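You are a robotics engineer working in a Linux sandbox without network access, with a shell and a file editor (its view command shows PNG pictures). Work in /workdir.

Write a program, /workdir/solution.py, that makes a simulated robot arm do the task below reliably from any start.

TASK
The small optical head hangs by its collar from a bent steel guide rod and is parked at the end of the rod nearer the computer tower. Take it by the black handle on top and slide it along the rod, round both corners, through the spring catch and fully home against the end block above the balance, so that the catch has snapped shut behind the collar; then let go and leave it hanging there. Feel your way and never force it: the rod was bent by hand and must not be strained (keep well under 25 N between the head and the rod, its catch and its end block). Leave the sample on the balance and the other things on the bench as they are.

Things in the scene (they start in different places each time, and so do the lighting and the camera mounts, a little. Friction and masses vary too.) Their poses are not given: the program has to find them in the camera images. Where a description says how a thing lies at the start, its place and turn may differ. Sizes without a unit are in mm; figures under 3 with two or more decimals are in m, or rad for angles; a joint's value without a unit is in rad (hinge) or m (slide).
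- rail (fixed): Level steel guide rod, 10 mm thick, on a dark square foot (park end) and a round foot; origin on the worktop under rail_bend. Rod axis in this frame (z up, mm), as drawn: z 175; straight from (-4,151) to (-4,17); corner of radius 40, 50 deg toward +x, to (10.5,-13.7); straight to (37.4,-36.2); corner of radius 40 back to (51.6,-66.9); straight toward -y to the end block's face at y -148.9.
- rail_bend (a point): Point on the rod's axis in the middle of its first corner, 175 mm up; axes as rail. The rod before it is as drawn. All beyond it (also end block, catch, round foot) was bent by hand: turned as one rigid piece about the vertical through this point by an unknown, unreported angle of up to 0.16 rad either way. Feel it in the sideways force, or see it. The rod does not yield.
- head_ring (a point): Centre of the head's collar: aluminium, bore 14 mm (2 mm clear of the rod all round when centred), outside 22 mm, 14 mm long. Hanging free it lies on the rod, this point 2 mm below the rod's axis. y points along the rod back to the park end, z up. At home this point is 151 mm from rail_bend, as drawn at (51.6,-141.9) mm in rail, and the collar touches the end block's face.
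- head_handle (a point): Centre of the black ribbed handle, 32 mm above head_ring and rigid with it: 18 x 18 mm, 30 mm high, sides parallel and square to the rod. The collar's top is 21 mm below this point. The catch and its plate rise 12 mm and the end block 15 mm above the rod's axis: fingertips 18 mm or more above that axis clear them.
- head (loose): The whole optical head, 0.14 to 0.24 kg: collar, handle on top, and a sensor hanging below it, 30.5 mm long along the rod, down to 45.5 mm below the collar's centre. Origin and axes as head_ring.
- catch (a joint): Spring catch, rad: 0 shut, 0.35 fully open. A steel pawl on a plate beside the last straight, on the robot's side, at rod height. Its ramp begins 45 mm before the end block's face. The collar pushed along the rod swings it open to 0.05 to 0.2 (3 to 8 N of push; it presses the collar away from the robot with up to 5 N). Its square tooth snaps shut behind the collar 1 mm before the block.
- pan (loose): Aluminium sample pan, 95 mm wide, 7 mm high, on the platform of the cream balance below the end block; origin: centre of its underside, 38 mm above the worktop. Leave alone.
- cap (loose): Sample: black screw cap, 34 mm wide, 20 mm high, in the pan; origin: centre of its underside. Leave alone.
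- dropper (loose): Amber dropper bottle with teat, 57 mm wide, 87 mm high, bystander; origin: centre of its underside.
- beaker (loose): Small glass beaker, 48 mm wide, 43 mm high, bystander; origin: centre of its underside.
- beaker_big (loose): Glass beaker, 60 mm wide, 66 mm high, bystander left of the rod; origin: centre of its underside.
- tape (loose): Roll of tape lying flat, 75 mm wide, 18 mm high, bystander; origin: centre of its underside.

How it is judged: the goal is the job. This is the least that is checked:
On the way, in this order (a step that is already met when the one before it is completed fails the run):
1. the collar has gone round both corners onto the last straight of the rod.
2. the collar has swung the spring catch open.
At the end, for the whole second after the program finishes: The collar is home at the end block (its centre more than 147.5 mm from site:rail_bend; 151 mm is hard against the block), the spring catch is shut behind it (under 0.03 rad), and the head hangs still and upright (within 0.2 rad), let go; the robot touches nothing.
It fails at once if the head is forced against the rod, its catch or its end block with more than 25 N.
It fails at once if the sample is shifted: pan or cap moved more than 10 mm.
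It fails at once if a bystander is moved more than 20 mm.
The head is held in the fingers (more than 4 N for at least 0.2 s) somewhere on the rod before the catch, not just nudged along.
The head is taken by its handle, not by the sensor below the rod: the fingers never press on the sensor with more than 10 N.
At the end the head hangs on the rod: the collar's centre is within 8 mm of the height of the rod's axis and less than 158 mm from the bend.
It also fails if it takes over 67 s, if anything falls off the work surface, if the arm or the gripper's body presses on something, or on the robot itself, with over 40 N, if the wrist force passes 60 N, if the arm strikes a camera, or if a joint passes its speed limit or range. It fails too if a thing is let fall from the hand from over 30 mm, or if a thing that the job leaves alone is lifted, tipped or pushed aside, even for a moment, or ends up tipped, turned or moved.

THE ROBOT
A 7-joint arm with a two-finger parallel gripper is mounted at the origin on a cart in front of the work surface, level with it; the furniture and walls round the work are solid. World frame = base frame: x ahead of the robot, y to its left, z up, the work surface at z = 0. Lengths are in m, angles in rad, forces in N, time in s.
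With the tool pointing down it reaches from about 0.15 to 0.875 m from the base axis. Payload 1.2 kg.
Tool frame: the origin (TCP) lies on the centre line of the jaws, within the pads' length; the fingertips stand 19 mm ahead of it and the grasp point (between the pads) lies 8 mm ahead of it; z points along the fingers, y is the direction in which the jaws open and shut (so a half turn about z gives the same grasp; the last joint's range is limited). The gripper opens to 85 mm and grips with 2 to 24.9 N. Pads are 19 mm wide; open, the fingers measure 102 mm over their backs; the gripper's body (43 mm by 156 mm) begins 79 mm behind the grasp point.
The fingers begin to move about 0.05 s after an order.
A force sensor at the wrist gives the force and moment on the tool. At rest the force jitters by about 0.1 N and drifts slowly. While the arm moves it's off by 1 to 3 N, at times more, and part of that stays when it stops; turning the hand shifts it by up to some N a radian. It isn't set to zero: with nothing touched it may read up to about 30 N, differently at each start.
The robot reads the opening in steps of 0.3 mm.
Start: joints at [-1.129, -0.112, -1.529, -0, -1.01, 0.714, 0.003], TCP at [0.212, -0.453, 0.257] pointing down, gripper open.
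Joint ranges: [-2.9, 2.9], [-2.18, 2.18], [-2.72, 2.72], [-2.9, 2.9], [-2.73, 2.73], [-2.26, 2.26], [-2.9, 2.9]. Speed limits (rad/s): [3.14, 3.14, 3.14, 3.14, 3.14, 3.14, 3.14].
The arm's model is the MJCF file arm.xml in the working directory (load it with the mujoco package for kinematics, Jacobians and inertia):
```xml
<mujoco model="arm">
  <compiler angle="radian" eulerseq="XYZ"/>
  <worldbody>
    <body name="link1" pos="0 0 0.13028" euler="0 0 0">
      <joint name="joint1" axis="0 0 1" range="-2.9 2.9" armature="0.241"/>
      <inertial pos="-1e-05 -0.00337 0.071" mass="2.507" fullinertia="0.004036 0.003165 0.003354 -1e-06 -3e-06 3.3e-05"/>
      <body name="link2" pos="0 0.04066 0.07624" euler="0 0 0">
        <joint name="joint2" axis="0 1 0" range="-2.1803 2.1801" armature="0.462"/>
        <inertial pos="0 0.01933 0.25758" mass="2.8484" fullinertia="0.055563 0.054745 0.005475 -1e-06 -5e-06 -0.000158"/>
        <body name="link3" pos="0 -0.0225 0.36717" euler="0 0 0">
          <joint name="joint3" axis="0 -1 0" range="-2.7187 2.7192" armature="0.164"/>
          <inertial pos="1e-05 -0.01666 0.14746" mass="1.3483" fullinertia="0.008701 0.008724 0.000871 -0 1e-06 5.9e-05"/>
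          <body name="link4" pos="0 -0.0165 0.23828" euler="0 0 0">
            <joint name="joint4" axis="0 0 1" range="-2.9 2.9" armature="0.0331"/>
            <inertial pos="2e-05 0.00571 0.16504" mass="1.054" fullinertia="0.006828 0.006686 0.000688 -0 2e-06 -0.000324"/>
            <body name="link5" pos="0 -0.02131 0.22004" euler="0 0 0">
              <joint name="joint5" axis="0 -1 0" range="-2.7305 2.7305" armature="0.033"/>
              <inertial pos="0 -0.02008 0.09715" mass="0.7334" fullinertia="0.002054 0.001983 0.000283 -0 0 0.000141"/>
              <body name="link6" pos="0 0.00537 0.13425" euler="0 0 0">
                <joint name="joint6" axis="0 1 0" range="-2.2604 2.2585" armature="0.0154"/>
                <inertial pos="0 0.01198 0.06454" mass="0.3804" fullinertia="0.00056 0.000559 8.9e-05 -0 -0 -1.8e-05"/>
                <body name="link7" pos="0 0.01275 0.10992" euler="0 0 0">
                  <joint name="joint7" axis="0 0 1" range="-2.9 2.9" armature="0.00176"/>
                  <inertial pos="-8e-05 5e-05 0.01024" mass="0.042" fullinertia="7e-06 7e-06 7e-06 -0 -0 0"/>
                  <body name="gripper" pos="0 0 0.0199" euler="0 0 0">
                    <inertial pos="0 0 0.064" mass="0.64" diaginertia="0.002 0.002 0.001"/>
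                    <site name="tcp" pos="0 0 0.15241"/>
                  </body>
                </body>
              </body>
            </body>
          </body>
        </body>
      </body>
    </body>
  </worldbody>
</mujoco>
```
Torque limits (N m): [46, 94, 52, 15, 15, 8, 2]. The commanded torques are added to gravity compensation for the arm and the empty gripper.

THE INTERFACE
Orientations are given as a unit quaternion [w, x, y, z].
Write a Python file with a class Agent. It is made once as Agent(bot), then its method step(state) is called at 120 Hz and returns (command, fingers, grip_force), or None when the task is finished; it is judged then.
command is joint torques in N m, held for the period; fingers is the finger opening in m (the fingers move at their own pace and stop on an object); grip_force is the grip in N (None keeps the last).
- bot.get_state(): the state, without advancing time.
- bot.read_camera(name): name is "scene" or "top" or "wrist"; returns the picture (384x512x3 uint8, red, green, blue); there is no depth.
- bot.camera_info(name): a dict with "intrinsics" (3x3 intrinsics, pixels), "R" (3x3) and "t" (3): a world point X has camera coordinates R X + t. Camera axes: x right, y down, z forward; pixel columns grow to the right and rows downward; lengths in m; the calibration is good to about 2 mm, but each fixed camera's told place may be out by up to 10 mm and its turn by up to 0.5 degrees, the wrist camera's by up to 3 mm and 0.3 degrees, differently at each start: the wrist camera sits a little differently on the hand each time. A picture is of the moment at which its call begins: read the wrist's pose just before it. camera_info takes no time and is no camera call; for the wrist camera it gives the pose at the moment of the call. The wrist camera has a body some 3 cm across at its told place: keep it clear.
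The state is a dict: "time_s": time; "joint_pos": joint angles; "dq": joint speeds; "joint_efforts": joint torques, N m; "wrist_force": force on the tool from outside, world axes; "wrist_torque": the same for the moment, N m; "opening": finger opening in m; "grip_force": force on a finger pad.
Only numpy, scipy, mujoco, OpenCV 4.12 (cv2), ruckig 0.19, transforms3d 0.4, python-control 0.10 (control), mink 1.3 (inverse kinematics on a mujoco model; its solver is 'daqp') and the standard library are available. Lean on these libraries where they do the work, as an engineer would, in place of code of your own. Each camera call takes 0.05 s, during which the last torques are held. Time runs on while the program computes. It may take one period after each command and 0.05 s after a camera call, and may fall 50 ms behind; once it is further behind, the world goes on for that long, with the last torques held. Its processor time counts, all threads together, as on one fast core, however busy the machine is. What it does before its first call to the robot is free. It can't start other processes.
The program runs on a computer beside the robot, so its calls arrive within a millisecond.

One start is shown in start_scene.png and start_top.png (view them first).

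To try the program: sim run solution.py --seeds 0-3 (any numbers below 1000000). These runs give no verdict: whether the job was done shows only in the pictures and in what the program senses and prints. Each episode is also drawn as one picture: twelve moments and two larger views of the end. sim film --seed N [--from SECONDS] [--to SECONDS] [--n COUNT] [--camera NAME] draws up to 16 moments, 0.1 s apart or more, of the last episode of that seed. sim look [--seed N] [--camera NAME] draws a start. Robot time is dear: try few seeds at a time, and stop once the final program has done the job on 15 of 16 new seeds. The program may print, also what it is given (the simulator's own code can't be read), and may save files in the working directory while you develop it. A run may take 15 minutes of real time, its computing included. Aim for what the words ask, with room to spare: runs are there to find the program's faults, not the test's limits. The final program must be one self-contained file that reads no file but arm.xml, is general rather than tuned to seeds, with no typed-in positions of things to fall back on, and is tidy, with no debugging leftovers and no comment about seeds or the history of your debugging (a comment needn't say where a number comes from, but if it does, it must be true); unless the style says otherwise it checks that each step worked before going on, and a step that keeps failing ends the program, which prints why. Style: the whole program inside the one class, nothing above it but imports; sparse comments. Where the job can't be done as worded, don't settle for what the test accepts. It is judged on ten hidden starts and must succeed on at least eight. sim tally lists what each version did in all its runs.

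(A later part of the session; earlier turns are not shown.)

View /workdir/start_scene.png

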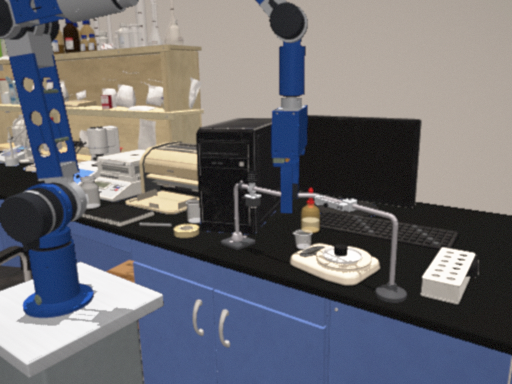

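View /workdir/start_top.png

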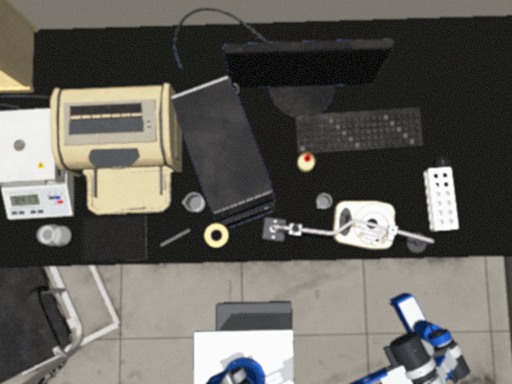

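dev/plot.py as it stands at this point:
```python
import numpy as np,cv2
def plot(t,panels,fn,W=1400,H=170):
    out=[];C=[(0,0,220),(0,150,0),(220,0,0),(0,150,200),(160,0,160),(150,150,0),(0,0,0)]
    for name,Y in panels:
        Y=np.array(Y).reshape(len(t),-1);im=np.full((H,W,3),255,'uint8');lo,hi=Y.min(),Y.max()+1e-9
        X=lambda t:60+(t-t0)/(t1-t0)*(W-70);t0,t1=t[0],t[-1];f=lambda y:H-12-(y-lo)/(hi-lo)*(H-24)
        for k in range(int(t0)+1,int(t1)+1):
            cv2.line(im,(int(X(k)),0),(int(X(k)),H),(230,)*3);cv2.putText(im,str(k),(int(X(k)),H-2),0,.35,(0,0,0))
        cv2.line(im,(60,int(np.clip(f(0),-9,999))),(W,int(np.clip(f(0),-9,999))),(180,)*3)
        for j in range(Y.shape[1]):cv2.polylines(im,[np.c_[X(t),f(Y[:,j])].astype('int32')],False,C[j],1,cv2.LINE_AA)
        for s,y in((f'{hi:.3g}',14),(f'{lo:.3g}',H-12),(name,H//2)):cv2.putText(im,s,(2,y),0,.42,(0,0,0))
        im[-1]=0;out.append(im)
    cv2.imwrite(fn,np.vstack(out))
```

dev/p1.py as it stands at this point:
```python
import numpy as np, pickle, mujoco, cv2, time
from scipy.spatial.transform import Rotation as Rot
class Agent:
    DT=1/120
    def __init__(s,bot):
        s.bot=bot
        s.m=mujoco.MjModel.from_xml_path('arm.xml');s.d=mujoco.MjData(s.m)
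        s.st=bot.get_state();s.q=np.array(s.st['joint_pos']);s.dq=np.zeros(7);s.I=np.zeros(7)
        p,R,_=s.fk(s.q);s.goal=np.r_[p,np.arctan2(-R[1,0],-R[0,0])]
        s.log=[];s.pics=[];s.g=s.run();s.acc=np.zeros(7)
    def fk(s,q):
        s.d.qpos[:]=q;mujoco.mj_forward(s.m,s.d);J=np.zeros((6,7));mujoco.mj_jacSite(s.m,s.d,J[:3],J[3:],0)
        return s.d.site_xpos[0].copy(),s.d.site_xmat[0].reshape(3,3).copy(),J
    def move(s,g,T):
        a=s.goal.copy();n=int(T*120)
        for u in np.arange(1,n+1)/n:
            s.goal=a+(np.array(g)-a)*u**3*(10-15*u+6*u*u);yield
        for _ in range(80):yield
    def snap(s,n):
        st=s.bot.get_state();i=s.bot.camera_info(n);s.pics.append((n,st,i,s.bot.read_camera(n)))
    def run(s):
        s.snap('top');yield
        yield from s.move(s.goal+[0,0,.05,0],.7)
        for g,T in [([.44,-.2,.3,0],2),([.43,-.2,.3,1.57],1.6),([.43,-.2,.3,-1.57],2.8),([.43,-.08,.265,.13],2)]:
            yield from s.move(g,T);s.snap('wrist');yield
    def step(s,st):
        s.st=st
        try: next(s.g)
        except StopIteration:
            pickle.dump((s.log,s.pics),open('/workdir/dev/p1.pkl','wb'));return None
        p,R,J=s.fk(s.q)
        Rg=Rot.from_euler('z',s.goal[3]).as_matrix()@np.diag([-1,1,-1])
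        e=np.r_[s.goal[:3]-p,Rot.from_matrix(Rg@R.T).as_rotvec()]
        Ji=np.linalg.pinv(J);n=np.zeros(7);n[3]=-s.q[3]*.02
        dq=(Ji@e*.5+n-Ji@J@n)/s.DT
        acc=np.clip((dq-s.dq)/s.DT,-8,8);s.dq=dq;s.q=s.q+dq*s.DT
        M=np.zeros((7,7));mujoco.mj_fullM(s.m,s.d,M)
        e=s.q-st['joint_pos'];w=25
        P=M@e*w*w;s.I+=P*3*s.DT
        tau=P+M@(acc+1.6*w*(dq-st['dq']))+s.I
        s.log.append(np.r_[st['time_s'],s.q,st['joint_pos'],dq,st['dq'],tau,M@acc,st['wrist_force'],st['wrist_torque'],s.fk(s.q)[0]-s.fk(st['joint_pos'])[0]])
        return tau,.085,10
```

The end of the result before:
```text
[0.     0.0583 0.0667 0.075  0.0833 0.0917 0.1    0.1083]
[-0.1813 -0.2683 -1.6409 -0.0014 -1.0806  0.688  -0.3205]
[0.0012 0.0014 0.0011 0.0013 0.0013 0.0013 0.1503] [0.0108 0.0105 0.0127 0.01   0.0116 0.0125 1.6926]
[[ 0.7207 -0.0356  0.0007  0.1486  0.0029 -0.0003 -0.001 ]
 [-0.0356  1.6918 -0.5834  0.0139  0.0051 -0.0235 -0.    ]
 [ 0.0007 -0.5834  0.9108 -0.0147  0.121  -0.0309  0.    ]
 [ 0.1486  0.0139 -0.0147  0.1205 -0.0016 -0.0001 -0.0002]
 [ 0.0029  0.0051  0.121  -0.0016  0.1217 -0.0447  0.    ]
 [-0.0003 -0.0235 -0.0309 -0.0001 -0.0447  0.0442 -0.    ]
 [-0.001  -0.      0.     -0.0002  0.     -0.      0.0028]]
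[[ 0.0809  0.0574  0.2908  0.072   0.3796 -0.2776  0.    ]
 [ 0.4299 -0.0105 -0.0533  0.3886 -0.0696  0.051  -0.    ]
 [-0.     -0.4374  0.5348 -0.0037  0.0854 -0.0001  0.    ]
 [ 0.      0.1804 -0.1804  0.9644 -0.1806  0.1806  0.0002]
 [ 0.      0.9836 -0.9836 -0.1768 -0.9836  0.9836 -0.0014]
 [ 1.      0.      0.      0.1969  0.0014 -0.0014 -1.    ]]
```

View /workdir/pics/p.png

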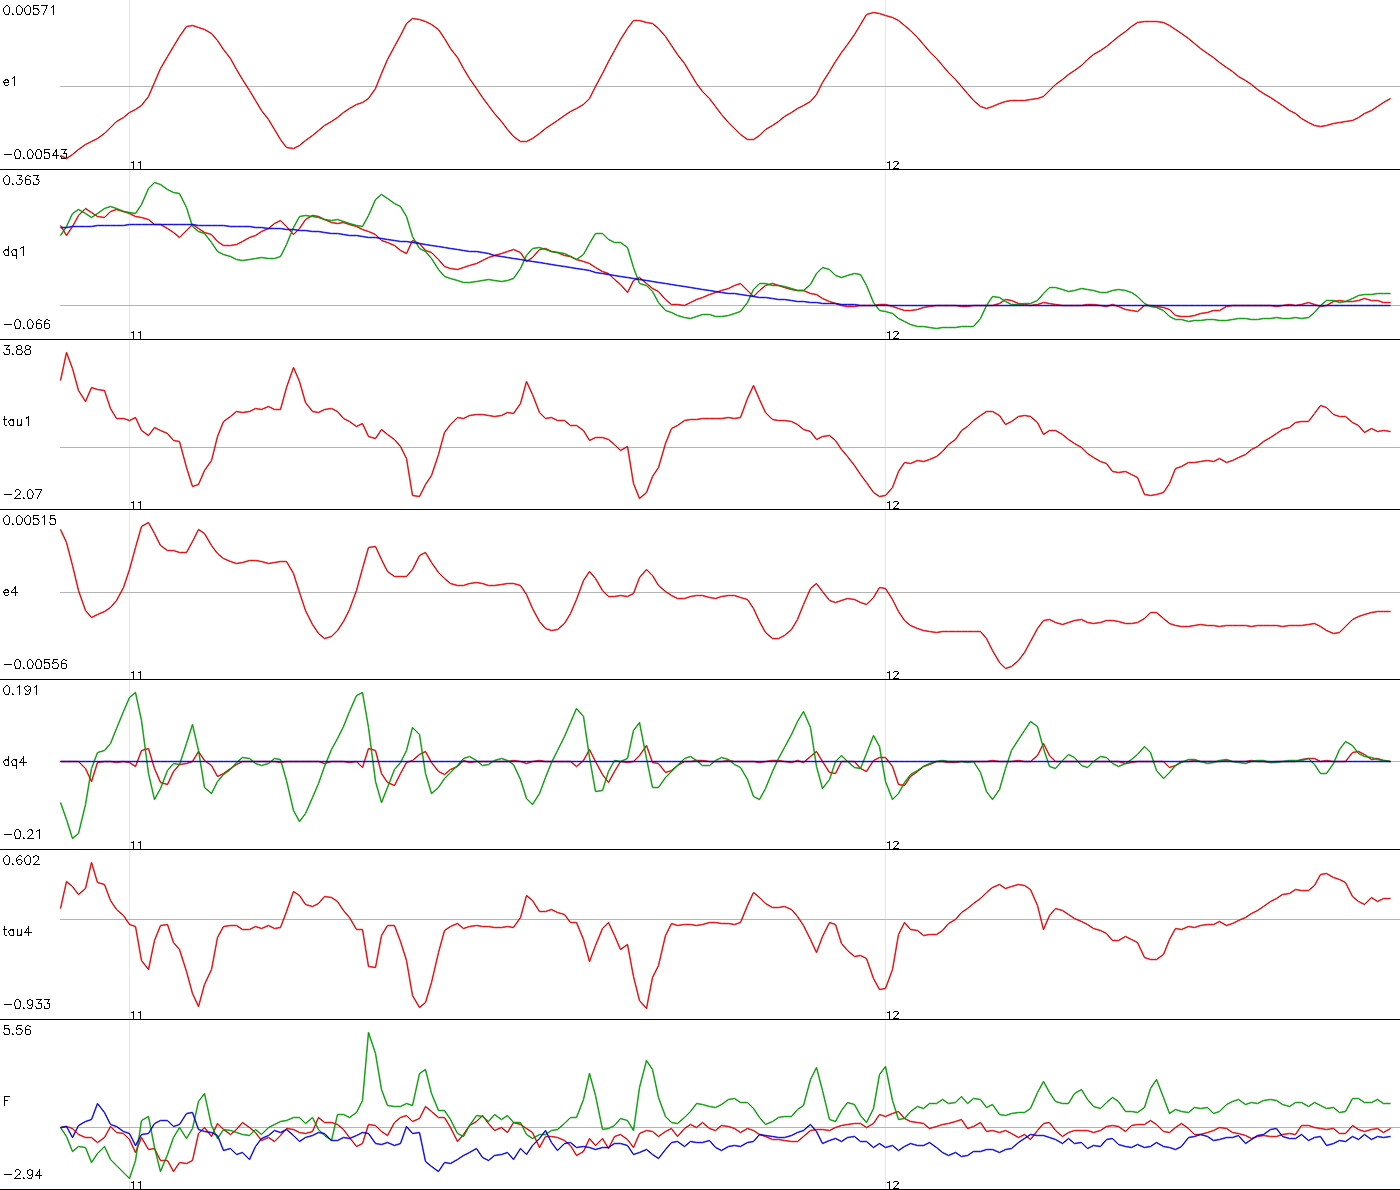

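```bash
cd /workdir/dev; python -c "
from plot import *
import pickle
L,P=pickle.load(open('p1.pkl','rb'));L=np.array(L);t=L[:,0]
qm=np.vstack([np.zeros(7),np.cumsum((L[1:,22:29]+L[:-1,22:29])/2*np.diff(t)[:,None],0)])
b=L[:,8:15]-L[0,8:15]-qm
plot(t,[(f'b{j+1}',b[:,j]*1e3) for j in range(7)],'../pics/p.png',H=140)
np.set_printoptions(precision=3,suppress=True,linewidth=160)
print(np.c_[t,L[:,30],L[:,23],L[:,9]*1e3,L[:,31],L[:,24]][:22])
"
```

View /workdir/pics/p.png

```text
[[   0.     -45.795   -0.    -107.932   -5.596    0.003]
 [   0.058   14.568   -0.399 -108.359   -9.227   -0.088]
 [   0.067  -14.079    0.016 -110.473   11.379   -0.318]
 [   0.075   15.381   -0.211 -112.472   -6.555    0.002]
 [   0.083   -2.645   -0.034 -113.441    5.605   -0.168]
 [   0.092    8.609   -0.117 -113.981   -7.143    0.089]
 [   0.1     -3.09    -0.002 -114.355    0.433   -0.014]
 [   0.108    2.466   -0.075 -114.753   -2.791    0.015]
 [   0.117   -1.382   -0.037 -115.072   -0.423   -0.01 ]
 [   0.125   -2.028   -0.032 -115.203   -0.255   -0.002]
 [   0.133   -4.584   -0.003 -115.188    0.733    0.001]
 [   0.142   -5.069   -0.003 -115.188    1.142   -0.001]
 [   0.15    -5.066   -0.009 -115.253    1.395   -0.   ]
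 [   0.158   -4.695   -0.019 -115.397    1.575   -0.001]
 [   0.167   -4.335   -0.028 -115.634    1.814   -0.001]
 [   0.175   -4.073   -0.036 -115.949    2.098    0.   ]
 [   0.183   -3.78    -0.044 -116.292    2.378    0.001]
 [   0.192   -4.973   -0.031 -116.543    3.209    0.002]
 [   0.2     -4.319   -0.038 -116.85     3.003    0.017]
 [   0.208   -4.391   -0.04  -117.221    3.682    0.02 ]
 [   0.217   -3.81    -0.049 -117.606    3.879    0.027]
 [   0.225   -4.039   -0.045 -118.006    4.284    0.037]]
```

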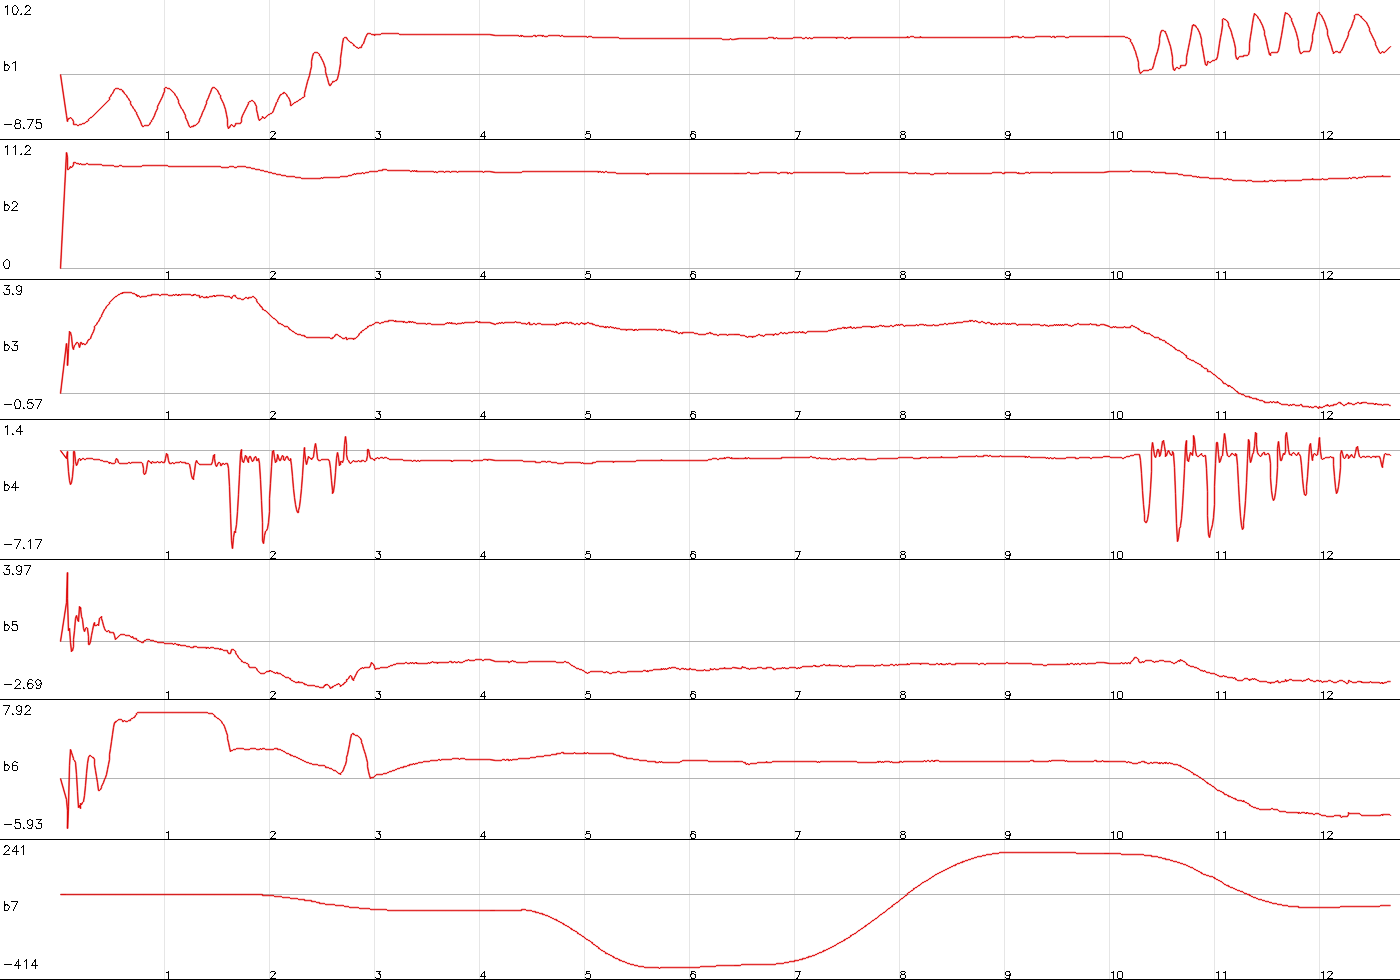

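```bash
cd /workdir; cat > solution.py <<'E'
import cv2
import mujoco
import numpy as np
from scipy.optimize import least_squares
from scipy.spatial.transform import Rotation


class Agent:
    """Finds the rod by sight, then slides the head home on a compliant arm.

    A rail is (x, y, yaw, hand-bent angle). A station is a distance along the rod
    from rail_bend, positive toward home. A pose is (x, y, z, yaw, lean) of the TCP.
    """

    DT = 1 / 120
    KP = np.array([600, 1400, 900, 110, 140, 55, 8.0])
    KD = np.array([22, 45, 24, 3.2, 3.6, 1.4, 0.1])
    FRICTION = np.array([0.6, 2.0, 2.1, 0.18, 0.25, 0.15, 0.04])
    VISCOUS = np.array([0.2, 0.2, 0.2, 0.2, 0.2, 0.2, 0.15])
    TORQUE_LIMIT = np.array([46, 94, 52, 15, 15, 8, 2.0])
    BACKLASH = 0.006

    ROD_Z = 0.175
    ROD_RADIUS = 0.005
    CLEARANCE = 0.002
    PARK_END = -0.151
    HOME = 0.1625
    HANDLE_WIDTH = 0.018
    HANDLE_TOP = 0.220
    GRASP_Z = 0.216
    HOVER_Z = 0.265
    VIEW_Z = 0.300
    LEAN = 0.15  # about the rod, to keep the wrist camera away from the tower
    OPEN = 0.085
    AJAR = 0.042
    GRIP = 24.0
    SEAT_FORCE = 12.0
    FORCE_LIMIT = 17.0

    class Failure(Exception):
        pass

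    def __init__(self, bot):
        cv2.setNumThreads(1)
        self.model = mujoco.MjModel.from_xml_path("arm.xml")
        self.data = mujoco.MjData(self.model)
        self.drawing = self.draw_rod()
        self.bot = bot
        self.state = bot.get_state()
        self.q_ref = np.array(self.state["joint_pos"])
        self.posture = self.q_ref.copy()
        self.dq_ref = np.zeros(7)
        self.play = np.zeros(7)
        self.trim = np.zeros(6)
        self.trim_axes = np.eye(3)
        self.tcp, rot, _ = self.kinematics(self.q_ref)
        self.pose = np.r_[self.tcp, np.arctan2(-rot[1, 0], -rot[0, 0]), 0.0]
        self.raw_force = np.array(self.state["wrist_force"])
        self.bias = self.raw_force.copy()
        self.fingers, self.grip = self.OPEN, self.GRIP
        self.rail = None
        self.station = None
        self.shift = np.zeros(3)
        self.holding = False
        self.script = self.run()

    def step(self, state):
        self.sense(state)
        try:
            next(self.script)
        except StopIteration:
            return None
        return self.servo(), self.fingers, self.grip

    # ---- the job

    def run(self):
        try:
            yield from self.wait(0.3)
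            yield from self.attempt(self.spot_rail, "the top camera does not show the rod")
            yield from self.move(np.r_[self.pose[:2], self.VIEW_Z, self.pose[3:]])
            yield from self.attempt(self.survey_rail, "the wrist views do not fit the rod", 2)
            yield from self.attempt(self.take_handle, "the handle could not be gripped")
            yield from self.attempt(self.latch, "the collar does not latch at the end block")
            yield from self.let_go()
            yield from self.inspect()
            print("Done: the head is home behind the catch.")
        except self.Failure as why:
            print(f"Stopped: {why}.")
            if self.holding:
                yield from self.let_go()

    def attempt(self, action, complaint, tries=3):
        for _ in range(tries):
            if (yield from action()):
                return
        raise self.Failure(complaint)

    def take_handle(self):
        self.station = yield from self.find_handle(self.PARK_END, self.PARK_END / 3)
        if self.station is None:
            return False
        # The jaws close along the rod, so that the push does not rely on friction.
        self.fingers = self.AJAR
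        hover = self.pose_at(self.station, self.HOVER_Z)
        yield from self.move(hover)
        yield from self.tare()
        if (yield from self.move(self.pose_at(self.station, self.GRASP_Z), 0.04, guard=7.0)):
            yield from self.tare()
            self.trim_axes = np.diag([0, 0, 1.0])
            self.fingers, self.grip = 0.0, 6.0
            yield from self.wait(0.7)
            self.grip = self.GRIP
            yield from self.wait(0.4)
            self.holding = (abs(self.state["opening"] - self.HANDLE_WIDTH) < 0.003
                            and self.state["grip_force"] > self.GRIP / 2)
        if not self.holding:
            self.fingers = self.AJAR
            yield from self.wait(0.6)
            self.trim_axes = np.eye(3)
            yield from self.move(hover, 0.06)
        return self.holding

    def latch(self):
        yield from self.move(self.carry_pose())
        yield from self.slide(self.HOME + 0.04, self.SEAT_FORCE)
        seated = self.reached()
        if abs(seated - self.HOME) < 0.007:
            # A shut catch holds the collar against a light pull.
            held = yield from self.slide(seated - 0.02, 4.0)
            if held and seated - self.reached() < 0.005:
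                yield from self.slide(self.HOME + 0.04, 5.0)
                return abs(seated - self.reached()) < 0.003
        yield from self.slide(seated - 0.03, 6.0)
        return False

    def slide(self, goal, push):
        """Leads the collar toward a station; True if stopped by a resistance of `push`."""
        way = np.sign(goal - self.station)
        speed = 0.0
        while way * (goal - self.station) > 0:
            _, along, across = self.rod(self.rail, self.reached())
            force = self.force()
            resistance = -way * force @ along
            if resistance > push:
                return True
            if np.linalg.norm(force) > self.FORCE_LIMIT:
                raise self.Failure("the head binds on the rod")
            if self.state["time_s"] > 60:
                raise self.Failure("time has run out")
            for axis, slack, rate in ((across, 2.0, 0.002), (np.array([0, 0, 1]), 3.0, 0.001)):
                load = force @ axis
                self.shift += axis * (load - np.clip(load, -slack, slack)) * rate * self.DT
            cruise = np.interp(self.station - self.HOME, [-0.05, -0.03], [0.028, 0.014])
            speed = min(cruise, speed + 0.08 * self.DT)
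            self.station += way * speed * self.DT
            self.pose = self.carry_pose()
            yield
        return False

    def let_go(self):
        self.holding = False
        slack = self.pose.copy()
        slack[:2] = self.tcp[:2]
        slack[2] -= self.CLEARANCE
        yield from self.move(slack, 0.015)
        yield from self.wait(0.3)
        self.grip = 4.0
        yield from self.wait(0.3)
        self.fingers = self.AJAR
        yield from self.wait(0.8)
        self.trim_axes = np.eye(3)
        yield from self.move(np.r_[slack[:2], self.HOVER_Z, slack[3:]], 0.05)

    def inspect(self):
        station = yield from self.find_handle(self.HOME - 0.03, self.HOME + 0.03)
        if station is None or abs(station - self.HOME) > 0.004:
            raise self.Failure("after letting go, the handle is not seen at home")

    # ---- the rod's geometry

    def draw_rod(self):
        turn, radius, diagonal = np.radians(50), 0.040, 0.0351
        arc = turn * radius
        stations = np.arange(-2000, 3000) * 1e-4
        knots = np.cumsum([-arc / 2, arc, diagonal, arc])
        heading = np.interp(stations, knots, [0, turn, turn, 0])
        points = np.cumsum(-1j * np.exp(1j * heading)) * 1e-4
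        return stations, points - np.interp(0, stations, points), heading

    def heading(self, rail, station):
        stations, _, heading = self.drawing
        bent = np.interp(station, [-0.007, 0.007], [0, rail[3]])
        return rail[2] + bent + np.interp(station, stations, heading)

    def rod(self, rail, station):
        """Point on the axis, unit vector toward home and unit vector away from the robot."""
        stations, points, _ = self.drawing
        turn = np.exp(1j * (rail[2] + rail[3] * (station > 0)))
        point = rail[0] + 1j * rail[1] + turn * np.interp(station, stations, points)
        across = np.exp(1j * self.heading(rail, station))
        return [np.stack([c.real, c.imag, np.full(c.shape, z)], -1)
                for c, z in ((point, self.ROD_Z), (-1j * across, 0), (across, 0))]

    def pose_at(self, station, z):
        point = self.rod(self.rail, station)[0]
        return np.r_[point[:2], z, self.heading(self.rail, station), self.LEAN]

    def carry_pose(self):
        return self.pose_at(self.station, self.GRASP_Z + self.CLEARANCE) + np.r_[self.shift, 0, 0]

    def reached(self):
        point, along, _ = self.rod(self.rail, self.station)
        return self.station + (self.tcp - point) @ along

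    # ---- vision

    def look(self, name):
        yield from self.wait(0.35)
        info = self.bot.camera_info(name)
        image = self.bot.read_camera(name).astype(np.float32)
        self.sense(self.bot.get_state())
        rot = np.array(info["R"])
        return {"image": image, "K": np.array(info["intrinsics"]), "R": rot,
                "centre": -rot.T @ info["t"]}

    @staticmethod
    def sample(view, points):
        pixels = (points - view["centre"]) @ (view["K"] @ view["R"]).T
        pixels = (pixels[..., :2] / pixels[..., 2:]).astype(np.float32)
        return cv2.remap(view["image"], pixels, None, cv2.INTER_LINEAR)

    def search_rail(self, view, low, high, cell, yaws, evidence, parts):
        """Exhaustive match of the rod's two rigid pieces on a plan view at rod height."""
        xs, ys = np.arange(low[0], high[0], cell), np.arange(low[1], high[1], cell)
        plane = np.stack(np.broadcast_arrays(xs[:, None], ys, self.ROD_Z), -1)
        plan = cv2.cvtColor(self.sample(view, plane), cv2.COLOR_RGB2GRAY)
        yield
        margin = int(0.3 / cell)
        plan = np.pad(plan, margin)

        def shifted(point):
            i, j = margin + np.rint(point[:2] / cell).astype(int)
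            return plan[i:i + len(xs), j:j + len(ys)]

        scores = []
        for yaw in yaws:
            scores.append([])
            for stations in parts:
                points, _, normals = self.rod([0, 0, yaw, 0], stations)
                total = sum(evidence(shifted, p, n) for p, n in zip(points, normals))
                scores[-1].append(total / len(stations))
                yield
        best, rail = 0.0, None
        for yaw, (before, _) in zip(yaws, scores):
            for yaw_beyond, (_, beyond) in zip(yaws, scores):
                if abs(yaw_beyond - yaw) < 0.19:
                    _, score, _, (j, i) = cv2.minMaxLoc(before * beyond)
                    if score > best:
                        best, rail = score, np.array([xs[i], ys[j], yaw, yaw_beyond - yaw])
            yield
        return rail, np.sqrt(best)

    def spot_rail(self):
        def bright_line(at, point, normal):
            flanks = np.maximum(at(point + 0.012 * normal), at(point - 0.012 * normal))
            return np.clip(at(point) - 0.75 * flanks - 30, 0, 100) / 100

        view = yield from self.look("top")
        # The rod runs on past the end block to the round foot.
        parts = np.linspace(-0.11, -0.005, 12), np.linspace(0.005, 0.26, 24)
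        self.rail, score = yield from self.search_rail(
            view, (0.15, -0.7), (0.875, 0.7), 0.003, np.arange(-0.6, 0.61, 0.03), bright_line, parts)
        return score > 0.3

    def survey_rail(self):
        def two_edges(at, point, normal):
            steps = [cv2.absdiff(at(point + 0.003 * n), at(point + 0.007 * n))
                     for n in (normal, -normal)]
            return np.minimum(np.minimum(*steps), 30) / 30

        views = []
        for turn, station in ((-1.3, 0.0), (1.3, 0.05), (0.0, 0.02)):
            point = self.rod(self.rail, station)[0]
            yield from self.move(np.r_[point[:2], self.VIEW_Z, self.rail[2] + turn, 0.0])
            views.append((yield from self.look("wrist")))
        parts = np.linspace(-0.09, -0.003, 20), np.linspace(0.003, 0.15, 32)
        rail, score = yield from self.search_rail(
            views[-1], self.rail[:2] - (0.15, 0.22), self.rail[:2] + (0.2, 0.16), 0.001,
            self.rail[2] + np.arange(-0.26, 0.27, 0.02), two_edges, parts)
        if score < 0.4:
            return False
        fit = np.r_[rail, np.zeros(3)]
        for reach in (0.009, 0.004, 0.002):
            marks = []
            for view in views:
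                marks.append(self.mark_rod(view, fit, reach))
                yield
            result = least_squares(self.misfit, fit, args=(views, marks), loss="cauchy",
                                   f_scale=reach / 5, x_scale="jac", max_nfev=10)
            fit = result.x
            yield from self.wait(0.1)
        if np.sum(np.abs(result.fun) < 0.001) < 70:
            return False
        self.rail, self.mount_error = fit[:4], fit[4:]
        return True

    def apparent_rod(self, view, fit, stations):
        """The rod as it appears at rod height to a camera that is out of place by fit[4:]."""
        points, _, normals = self.rod(fit[:4], stations)
        rays = points - view["centre"] - view["R"].T @ fit[4:]
        return view["centre"] + rays * (self.ROD_Z - view["centre"][2]) / rays[:, 2:], normals

    def mark_rod(self, view, fit, reach):
        """Midpoints between the rod's two edges, within `reach` of the fit."""
        cell = 0.0002
        stations = np.arange(-0.09, 0.155, 0.005)
        points, normals = self.apparent_rod(view, fit, stations)
        offsets = np.arange(-100, 101) * cell
        profiles = self.sample(view, points[:, None] + offsets[:, None] * normals[:, None])
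        edges = np.linalg.norm(np.gradient(cv2.GaussianBlur(profiles, (9, 1), 2), axis=1), axis=2)
        rays = points - view["centre"]
        slant = np.hypot(1, np.sum(rays * normals, axis=1) / rays[:, 2])
        half = np.rint(self.ROD_RADIUS * slant / cell).astype(int)[:, None]
        middles = np.flatnonzero(np.abs(offsets) <= reach)
        pairs = np.sqrt(np.take_along_axis(edges, middles - half, 1)
                        * np.take_along_axis(edges, middles + half, 1))
        found = points + offsets[middles[pairs.argmax(1)], None] * normals
        clear = pairs.max(1) > 4
        return stations[clear], found[clear]

    def misfit(self, fit, views, marks):
        errors = [0.2 * fit[4:]]
        for view, (stations, found) in zip(views, marks):
            points, normals = self.apparent_rod(view, fit, stations)
            errors.append(np.sum((found - points) * normals, axis=1))
        return np.concatenate(errors)

    def find_handle(self, first, last):
        """Station of the handle, seen from straight above as a black gap in the bright rod."""
        cell = 0.0005
        stations = np.arange(first - 0.015, last + 0.015, cell)
        half = round(self.HANDLE_WIDTH / 2 / cell)
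        guess = (first + last) / 2
        for _ in range(3):
            yield from self.camera_over(guess)
            view = yield from self.look("wrist")
            view["centre"] += view["R"].T @ self.mount_error
            points, _, normals = self.rod(self.rail, stations)
            points[:, 2] = self.HANDLE_TOP
            strip = points[:, None] + np.linspace(-0.002, 0.002, 7)[:, None] * normals[:, None]
            profile = self.sample(view, strip).mean(axis=(1, 2))
            light = np.clip(profile / np.percentile(profile, 85), 0.3, 0.55) / 0.25
            flank = np.full(6, 1 / 12)
            match = np.convolve(light, np.r_[flank, np.full(2 * half + 1, -1 / (2 * half + 1)), flank], "valid")
            if match.max() > 0.5:
                seen = stations[match.argmax() + half + len(flank)]
                if abs(seen - guess) < 0.006:
                    return seen
                guess = seen
        return None

    def camera_over(self, station):
        info = self.bot.camera_info("wrist")
        tcp, rot, _ = self.kinematics(self.state["joint_pos"])
        mount = rot.T @ (-np.array(info["R"]).T @ info["t"] - tcp)
        pose = self.pose_at(station, self.HOVER_Z)
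        pose[:2] -= (self.orientation(pose) @ mount)[:2]
        yield from self.move(pose)

    # ---- motion

    def wait(self, seconds):
        for _ in range(round(seconds / self.DT)):
            yield

    def tare(self):
        yield from self.wait(0.4)
        readings = []
        for _ in self.wait(0.2):
            readings.append(self.raw_force)
            yield
        self.bias = np.mean(readings, axis=0)

    def force(self):
        return self.raw_force - self.bias

    def move(self, goal, speed=0.18, guard=np.inf):
        """Minimum-jerk move; False if a force over `guard` cut it short."""
        start, span = self.pose, goal - self.pose
        distance = np.linalg.norm(span[:3])
        seconds = max(0.4, distance / speed, 3 * np.sqrt(distance), abs(span[3]) / 1.1)
        for u in np.linspace(0, 1, round(seconds / self.DT)):
            if np.linalg.norm(self.force()) > guard:
                return False
            self.pose = start + span * u ** 3 * (10 - 15 * u + 6 * u * u)
            yield
        return True

    @staticmethod
    def orientation(pose):
        return Rotation.from_euler("ZY", [pose[3], np.pi - pose[4]]).as_matrix()

    def kinematics(self, q):
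        self.data.qpos[:] = q
        mujoco.mj_fwdPosition(self.model, self.data)
        jacobian = np.zeros((6, 7))
        mujoco.mj_jacSite(self.model, self.data, jacobian[:3], jacobian[3:], 0)
        return self.data.site_xpos[0].copy(), self.data.site_xmat[0].reshape(3, 3).copy(), jacobian

    def sense(self, state):
        # The gears have play, and dq follows the motors while joint_pos follows the links.
        # Servoing on the estimated motor angle keeps the arm from rattling across the gap.
        dt = state["time_s"] - self.state["time_s"]
        slip = state["joint_pos"] - self.state["joint_pos"] - dt * (state["dq"] + self.state["dq"]) / 2
        self.play = np.clip((self.play + slip) * np.exp(-dt / 0.5), -self.BACKLASH, self.BACKLASH)
        self.raw_force = self.raw_force + 0.25 * (state["wrist_force"] - self.raw_force)
        self.tcp = self.kinematics(state["joint_pos"])[0]
        self.state = state

    def servo(self):
        tcp, rot, jacobian = self.kinematics(self.q_ref)
        inverse = np.linalg.pinv(jacobian)
        twist = np.r_[self.pose[:3] - tcp,
                      Rotation.from_matrix(self.orientation(self.pose) @ rot.T).as_rotvec()]
        settle = np.array([0, 1, 1, 2, 1, 1, 0]) * (self.posture - self.q_ref)
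        gain = np.interp(self.state["time_s"], [0, 0.5], [0, 0.5 / self.DT])
        dq = gain * inverse @ twist + settle - inverse @ (jacobian @ settle)
        dq /= max(1.0, np.abs(dq).max() / 2.6)
        inertial = np.zeros(7)
        mujoco.mj_mulM(self.model, self.data, inertial, np.clip((dq - self.dq_ref) / self.DT, -5, 5))

        error = self.q_ref - self.state["joint_pos"]
        drift = jacobian @ error
        # The integral trim leaves the horizontal alone while the head is held, so the rod can lead.
        self.trim += 2.5 * self.DT * np.r_[self.trim_axes @ drift[:3], drift[3:] * self.trim_axes[0, 0]]
        bound = np.repeat([0.005, 0.03], 3)
        self.trim = np.clip(self.trim, -bound, bound)
        torque = (self.KP * (error + self.play + inverse @ self.trim)
                  + self.KD * (dq - self.state["dq"])
                  + self.FRICTION * np.tanh(dq / 0.005) + self.VISCOUS * dq + inertial)
        self.q_ref, self.dq_ref = self.q_ref + dq * self.DT, dq
        return np.clip(torque, -self.TORQUE_LIMIT, self.TORQUE_LIMIT)
E
cat > dev/local.py <<'E'
import sys,re,mujoco,numpy as np,time
sys.path[:0]=['.','dev']
from solution import Agent
from plot import plot
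x=open('arm.xml').read()
fr=iter([.8,2.5,2.7,.25,.33,.2,.05])
x=re.sub(r'<joint name="(\w+)" axis="([^"]+)"([^/]*)/>',lambda m:f'<joint name="{m[1]}" axis="{m[2]}" {m[3]} frictionloss="{next(fr)}" solreffriction="0.002 1" solimpfriction=".99 .999 .001" damping=".18"/><joint axis="{m[2]}" range="-.003 .003" armature="1e-4" damping=".02" solreflimit="0.004 1" solimplimit=".95 .99 .001"/>',x)
m=mujoco.MjModel.from_xml_string(x);m.opt.timestep=1/1200;d=mujoco.MjData(m)
d.qpos[::2]=[-1.1293,-0.1079,-1.5337,0.0028,-1.0156,0.7138,0.0034]
class B:
    def get_state(s):return dict(time_s=d.time,joint_pos=d.qpos[::2]+d.qpos[1::2],dq=d.qvel[::2]+np.random.randn(7)*.0013,wrist_force=np.zeros(3))
class A(Agent):
    def run(s):
        yield from s.wait(.6)
        s.rail=np.array([.447,-.2,.15,.1]);s.station=-.12
        for g in ([.21,-.45,.3,-1.13,0],[.44,-.2,.3,-1.2,0],[.46,-.24,.3,1.4,0],s.pose_at(-.12,.265)):
            yield from s.move(np.array(g));yield from s.wait(.6)
        yield from s.move(s.carry_pose(),.04);yield from s.wait(1.5)
        s.trim_axes=np.diag([0,0,1.])
        yield from s.slide(.16,5);yield from s.wait(1)
b=B();a=A(b);L=[];T=0
while 1:
    st=b.get_state();t0=time.process_time();r=a.step(st);T+=time.process_time()-t0
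    if r is None:break
    L.append(np.r_[d.time,(a.tcp-a.kinematics(a.q_ref-a.dq_ref/120)[0])*1e3,st['joint_pos'],a.q_ref-a.dq_ref/120-st['joint_pos'],r[0]])
    a.kinematics(st['joint_pos']);mujoco.mj_forward(a.model,a.data)
    d.qfrc_applied[::2]=r[0]+a.data.qfrc_bias
    mujoco.mj_step(m,d,10)
L=np.array(L);print(T/len(L))
plot(L[:,0],[('ex',L[:,1:4]),('q',L[:,4:11]),('eq',L[:,11:18]),('tau',L[:,18:25])],'pics/p.png',H=220)
print(a.rod([0,0,0,0],np.array([-.151,-.01745,.01745,.0526,.0875,.1625]))[0])
import pickle
_,P=pickle.load(open('dev/p1.pkl','rb'))
class V(Agent):
    k=iter([0,3,2,1])
    def look(s,n):
        yield
        _,_,i,im=P[next(s.k)];return dict(image=im.astype('f4'),K=i['intrinsics'],R=i['R'],centre=-i['R'].T@i['t'])
    def move(s,*a):yield
    def search_rail(s,*a):
        r=yield from super().search_rail(*a);print(r);return r
    def misfit(s,*a):
        s.r=super().misfit(*a);return s.r
v=V(b)
for g in(v.spot_rail(),v.survey_rail()):
    ts=[time.process_time()]
    for _ in g:ts.append(time.process_time())
    ts=np.diff(ts);print(len(ts),ts.sum(),np.sort(ts)[-6:])
print(v.rail,v.mount_error,len(v.r),(abs(v.r)<.001).sum(),np.median(abs(v.r)))
E
python dev/local.py
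```

View /workdir/pics/p.png

```text
0.00036619945958032
[[-0.00376885  0.15044674  0.175     ]
 [-0.00376878  0.01689674  0.175     ]
 [ 0.01055543 -0.01372177  0.175     ]
 [ 0.03748182 -0.03631585  0.175     ]
 [ 0.05169631 -0.0669855   0.175     ]
 [ 0.05169631 -0.1419855   0.175     ]]
(array([ 0.453, -0.202,  0.15 , -0.09 ]), np.float64(0.6205108834617827))
125 0.8093978099999997 [0.01121622 0.01125854 0.01135042 0.01141804 0.01170583 0.0725997 ]
(array([ 0.458, -0.212,  0.19 , -0.14 ]), np.float64(0.9269723111372214))
133 0.6842904320000001 [0.01373025 0.01386613 0.01387392 0.01398262 0.01404344 0.01701546]
[ 0.4560691  -0.21086149  0.13901274 -0.06304679] [ 0.00287743 -0.00153514 -0.00084429] 143 136 8.663011204500303e-05
```

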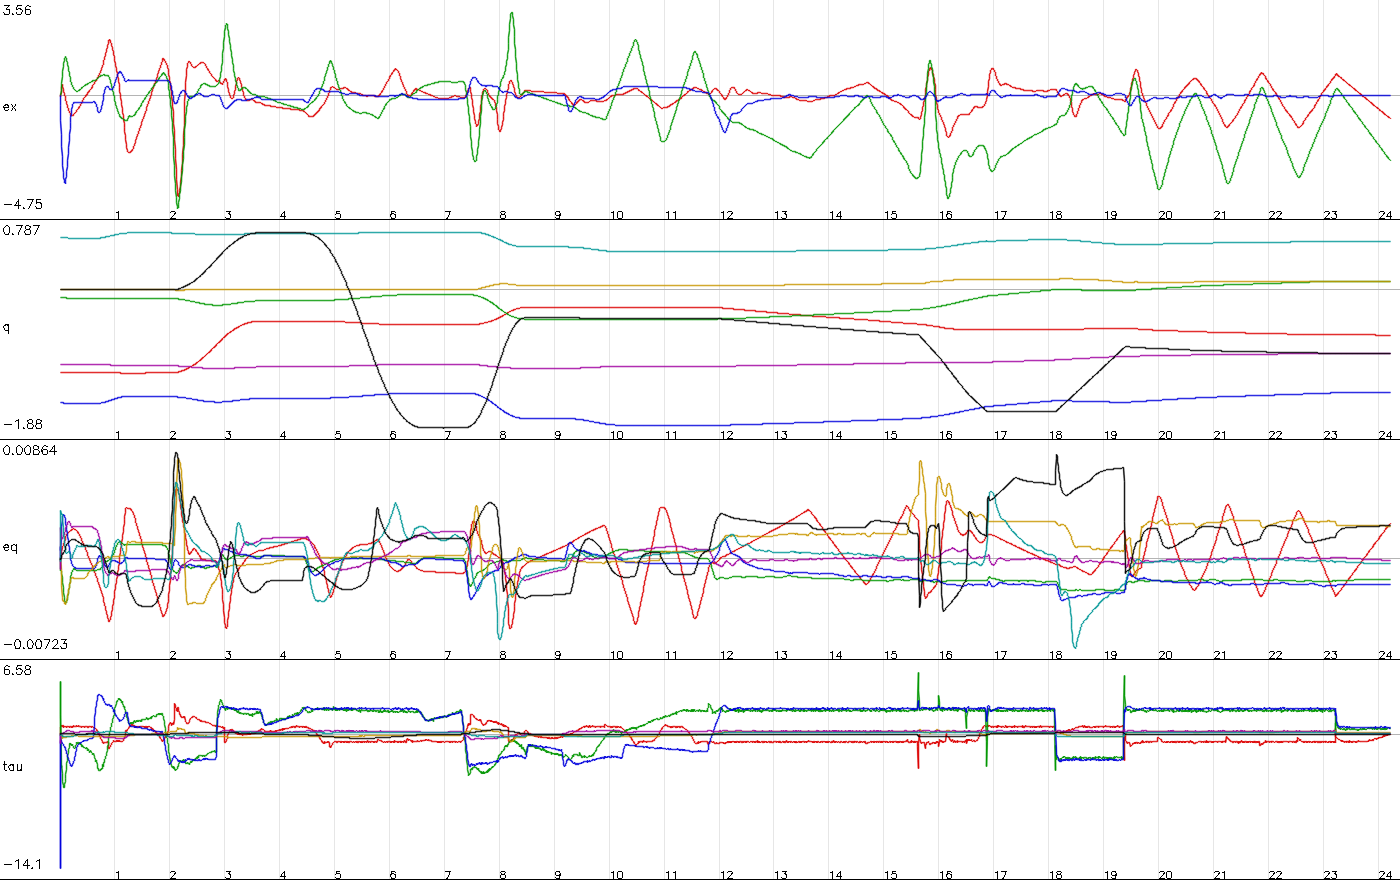

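```bash
cd /workdir; python - <<'E'
s=open('solution.py').read()
s=s.replace("""                total = sum(evidence(shifted, p, n) for p, n in zip(points, normals))
                scores[-1].append(total / len(stations))
                yield
""","""                total = np.zeros((len(xs), len(ys)), np.float32)
                for count, (point, normal) in enumerate(zip(points, normals)):
                    total += evidence(shifted, point, normal)
                    if count % 12 == 0:
                        yield
                scores[-1].append(total / len(stations))
""")
s=s.replace("np.interp(0, stations, points), heading\n","np.interp(0, stations, points), uniform_filter1d(heading, 121)\n")
s=s.replace("from scipy.optimize","from scipy.ndimage import uniform_filter1d\nfrom scipy.optimize")
open('solution.py','w').write(s)
E
cat > dev/tail.py <<'E'

import pickle
Base=Agent
class Agent(Base):
    def __init__(s,bot):
        s.L=[];s.V=[];super().__init__(bot);s.id='%d'%(abs(s.raw_force[0])*1e4)
        np.set_printoptions(precision=4,suppress=True);print('id',s.id)
    def T(s):return '%.1f'%s.state['time_s']
    def look(s,n):
        v=yield from super().look(n);s.V.append({**v,'centre':v['centre'].copy(),'image':v['image'].astype('uint8')});return v
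    def search_rail(s,*a):
        r=yield from super().search_rail(*a);print(s.T(),'search',r[0],round(r[1],2));return r
    def misfit(s,*a):
        s.r=super().misfit(*a);return s.r
    def survey_rail(s):
        r=yield from super().survey_rail();print(s.T(),'survey',r,s.rail,getattr(s,'mount_error',0),(abs(s.r)<.001).sum(),len(s.r));return r
    def find_handle(s,*a):
        r=yield from super().find_handle(*a);print(s.T(),'handle',r and round(r,4));return r
    def slide(s,*a):
        r=yield from super().slide(*a);print(s.T(),'slide',r,'%.4f %.4f'%(s.station,s.reached()),s.force().round(1),s.shift,s.state['opening']);return r
    def step(s,st):
        r=super().step(st)
        if s.station is not None:
            z=s.reached();p,a,c=s.rod(s.rail,z);B=np.array([a,c,[0,0,1]])
            R=s.kinematics(st['joint_pos'])[1];e=Rotation.from_matrix(R@s.orientation(s.pose).T).as_rotvec()
            s.L.append(np.r_[st['time_s'],s.station,z,B@s.force(),B@(s.tcp-p),B@s.shift,B@e,st['opening'],st['grip_force'],st['joint_pos'],st['wrist_torque']])
        if r is None:pickle.dump((np.array(s.L),s.V,s.rail,getattr(s,'mount_error',0)),open(f'/workdir/dev/log_{s.id}.pkl','wb'))
        return r
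E
cat > dev/show.py <<'E'
import sys,pickle,glob,os
from plot import *
f=f'dev/log_{sys.argv[1]}.pkl' if len(sys.argv)>1 else max(glob.glob('dev/log_*'),key=os.path.getmtime)
L,V,*_=pickle.load(open(f,'rb'))
L=L[L[:,8]<.06]
plot(L[:,0],[('s',L[:,1:3]*1e3),('s end',np.clip(L[:,2]*1e3,150,200)),('F',L[:,3:6]),('off',(L[:,7:9]-[0,.043]).clip(-1,.006)*1e3),('shift',L[:,9:12]*1e3),('rot',L[:,12:15]),('open',L[:,15].clip(0,.025)*1e3),('grip',L[:,16])],'pics/p.png',H=160)
I=[v['image'][...,::-1] for v in V][-6:];I+=[I[0]*0]*(6-len(I))
cv2.imwrite('pics/m.png',np.vstack([np.hstack(I[:3]),np.hstack(I[3:])]))
E
cat solution.py dev/tail.py > dev/logged.py; sim run dev/logged.py --seeds 1; python dev/show.py
```

View /workdir/pics/p.png

View /workdir/pics/m.png

```text
seed 1: ran (56.78 s)
  peaks (forces smoothed over 0.04 s; joint_speed as a share of its limit): {'wrist_N': 12.89, 'joint_speed': 0.67}
  printed:
    id 22231
    2.1 search [ 0.453 -0.202  0.15  -0.09 ] 0.62
    10.8 search [ 0.455 -0.21   0.15  -0.08 ] 0.92
    11.1 survey True [ 0.4559 -0.2109  0.1359 -0.0594] [ 0.0029 -0.0016 -0.0009] 138 149
    13.4 handle -0.123
    32.0 slide True 0.1949 0.1652 [ 1.  12.1 -2.1] [0. 0. 0.] 0.018012
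    35.5 slide True 0.1479 0.1597 [-0.1 -4.1 -1.8] [ 0.0001  0.     -0.0001] 0.018012
    35.9 slide True 0.1434 0.1591 [-0.4 -6.1 -1.7] [ 0.0001  0.     -0.0001] 0.018012
    40.1 slide True 0.1961 0.1653 [ 1.3 12.2 -2.9] [ 0.0002  0.     -0.0001] 0.018012
    43.6 slide True 0.1482 0.1597 [-0.1 -4.1 -2. ] [ 0.0003  0.     -0.0001] 0.018012
    44.0 slide True 0.1441 0.1592 [-0.2 -6.1 -1.6] [ 0.0003  0.     -0.0001] 0.018012
    48.2 slide True 0.1961 0.1653 [ 1.5 12.2 -2.6] [ 0.0006  0.     -0.0001] 0.018012
    51.7 slide True 0.1480 0.1596 [-0.1 -4.  -1.6] [ 0.0008  0.0001 -0.0001] 0.018012
    52.1 slide True 0.1438 0.1591 [-0.4 -6.1 -1.6] [ 0.0008  0.0001 -0.0001] 0.018012
    Stopped: the collar does not latch at the end block.
seed 1 drawn, picture: /workdir/pics/film_3_1.png
1 run
```

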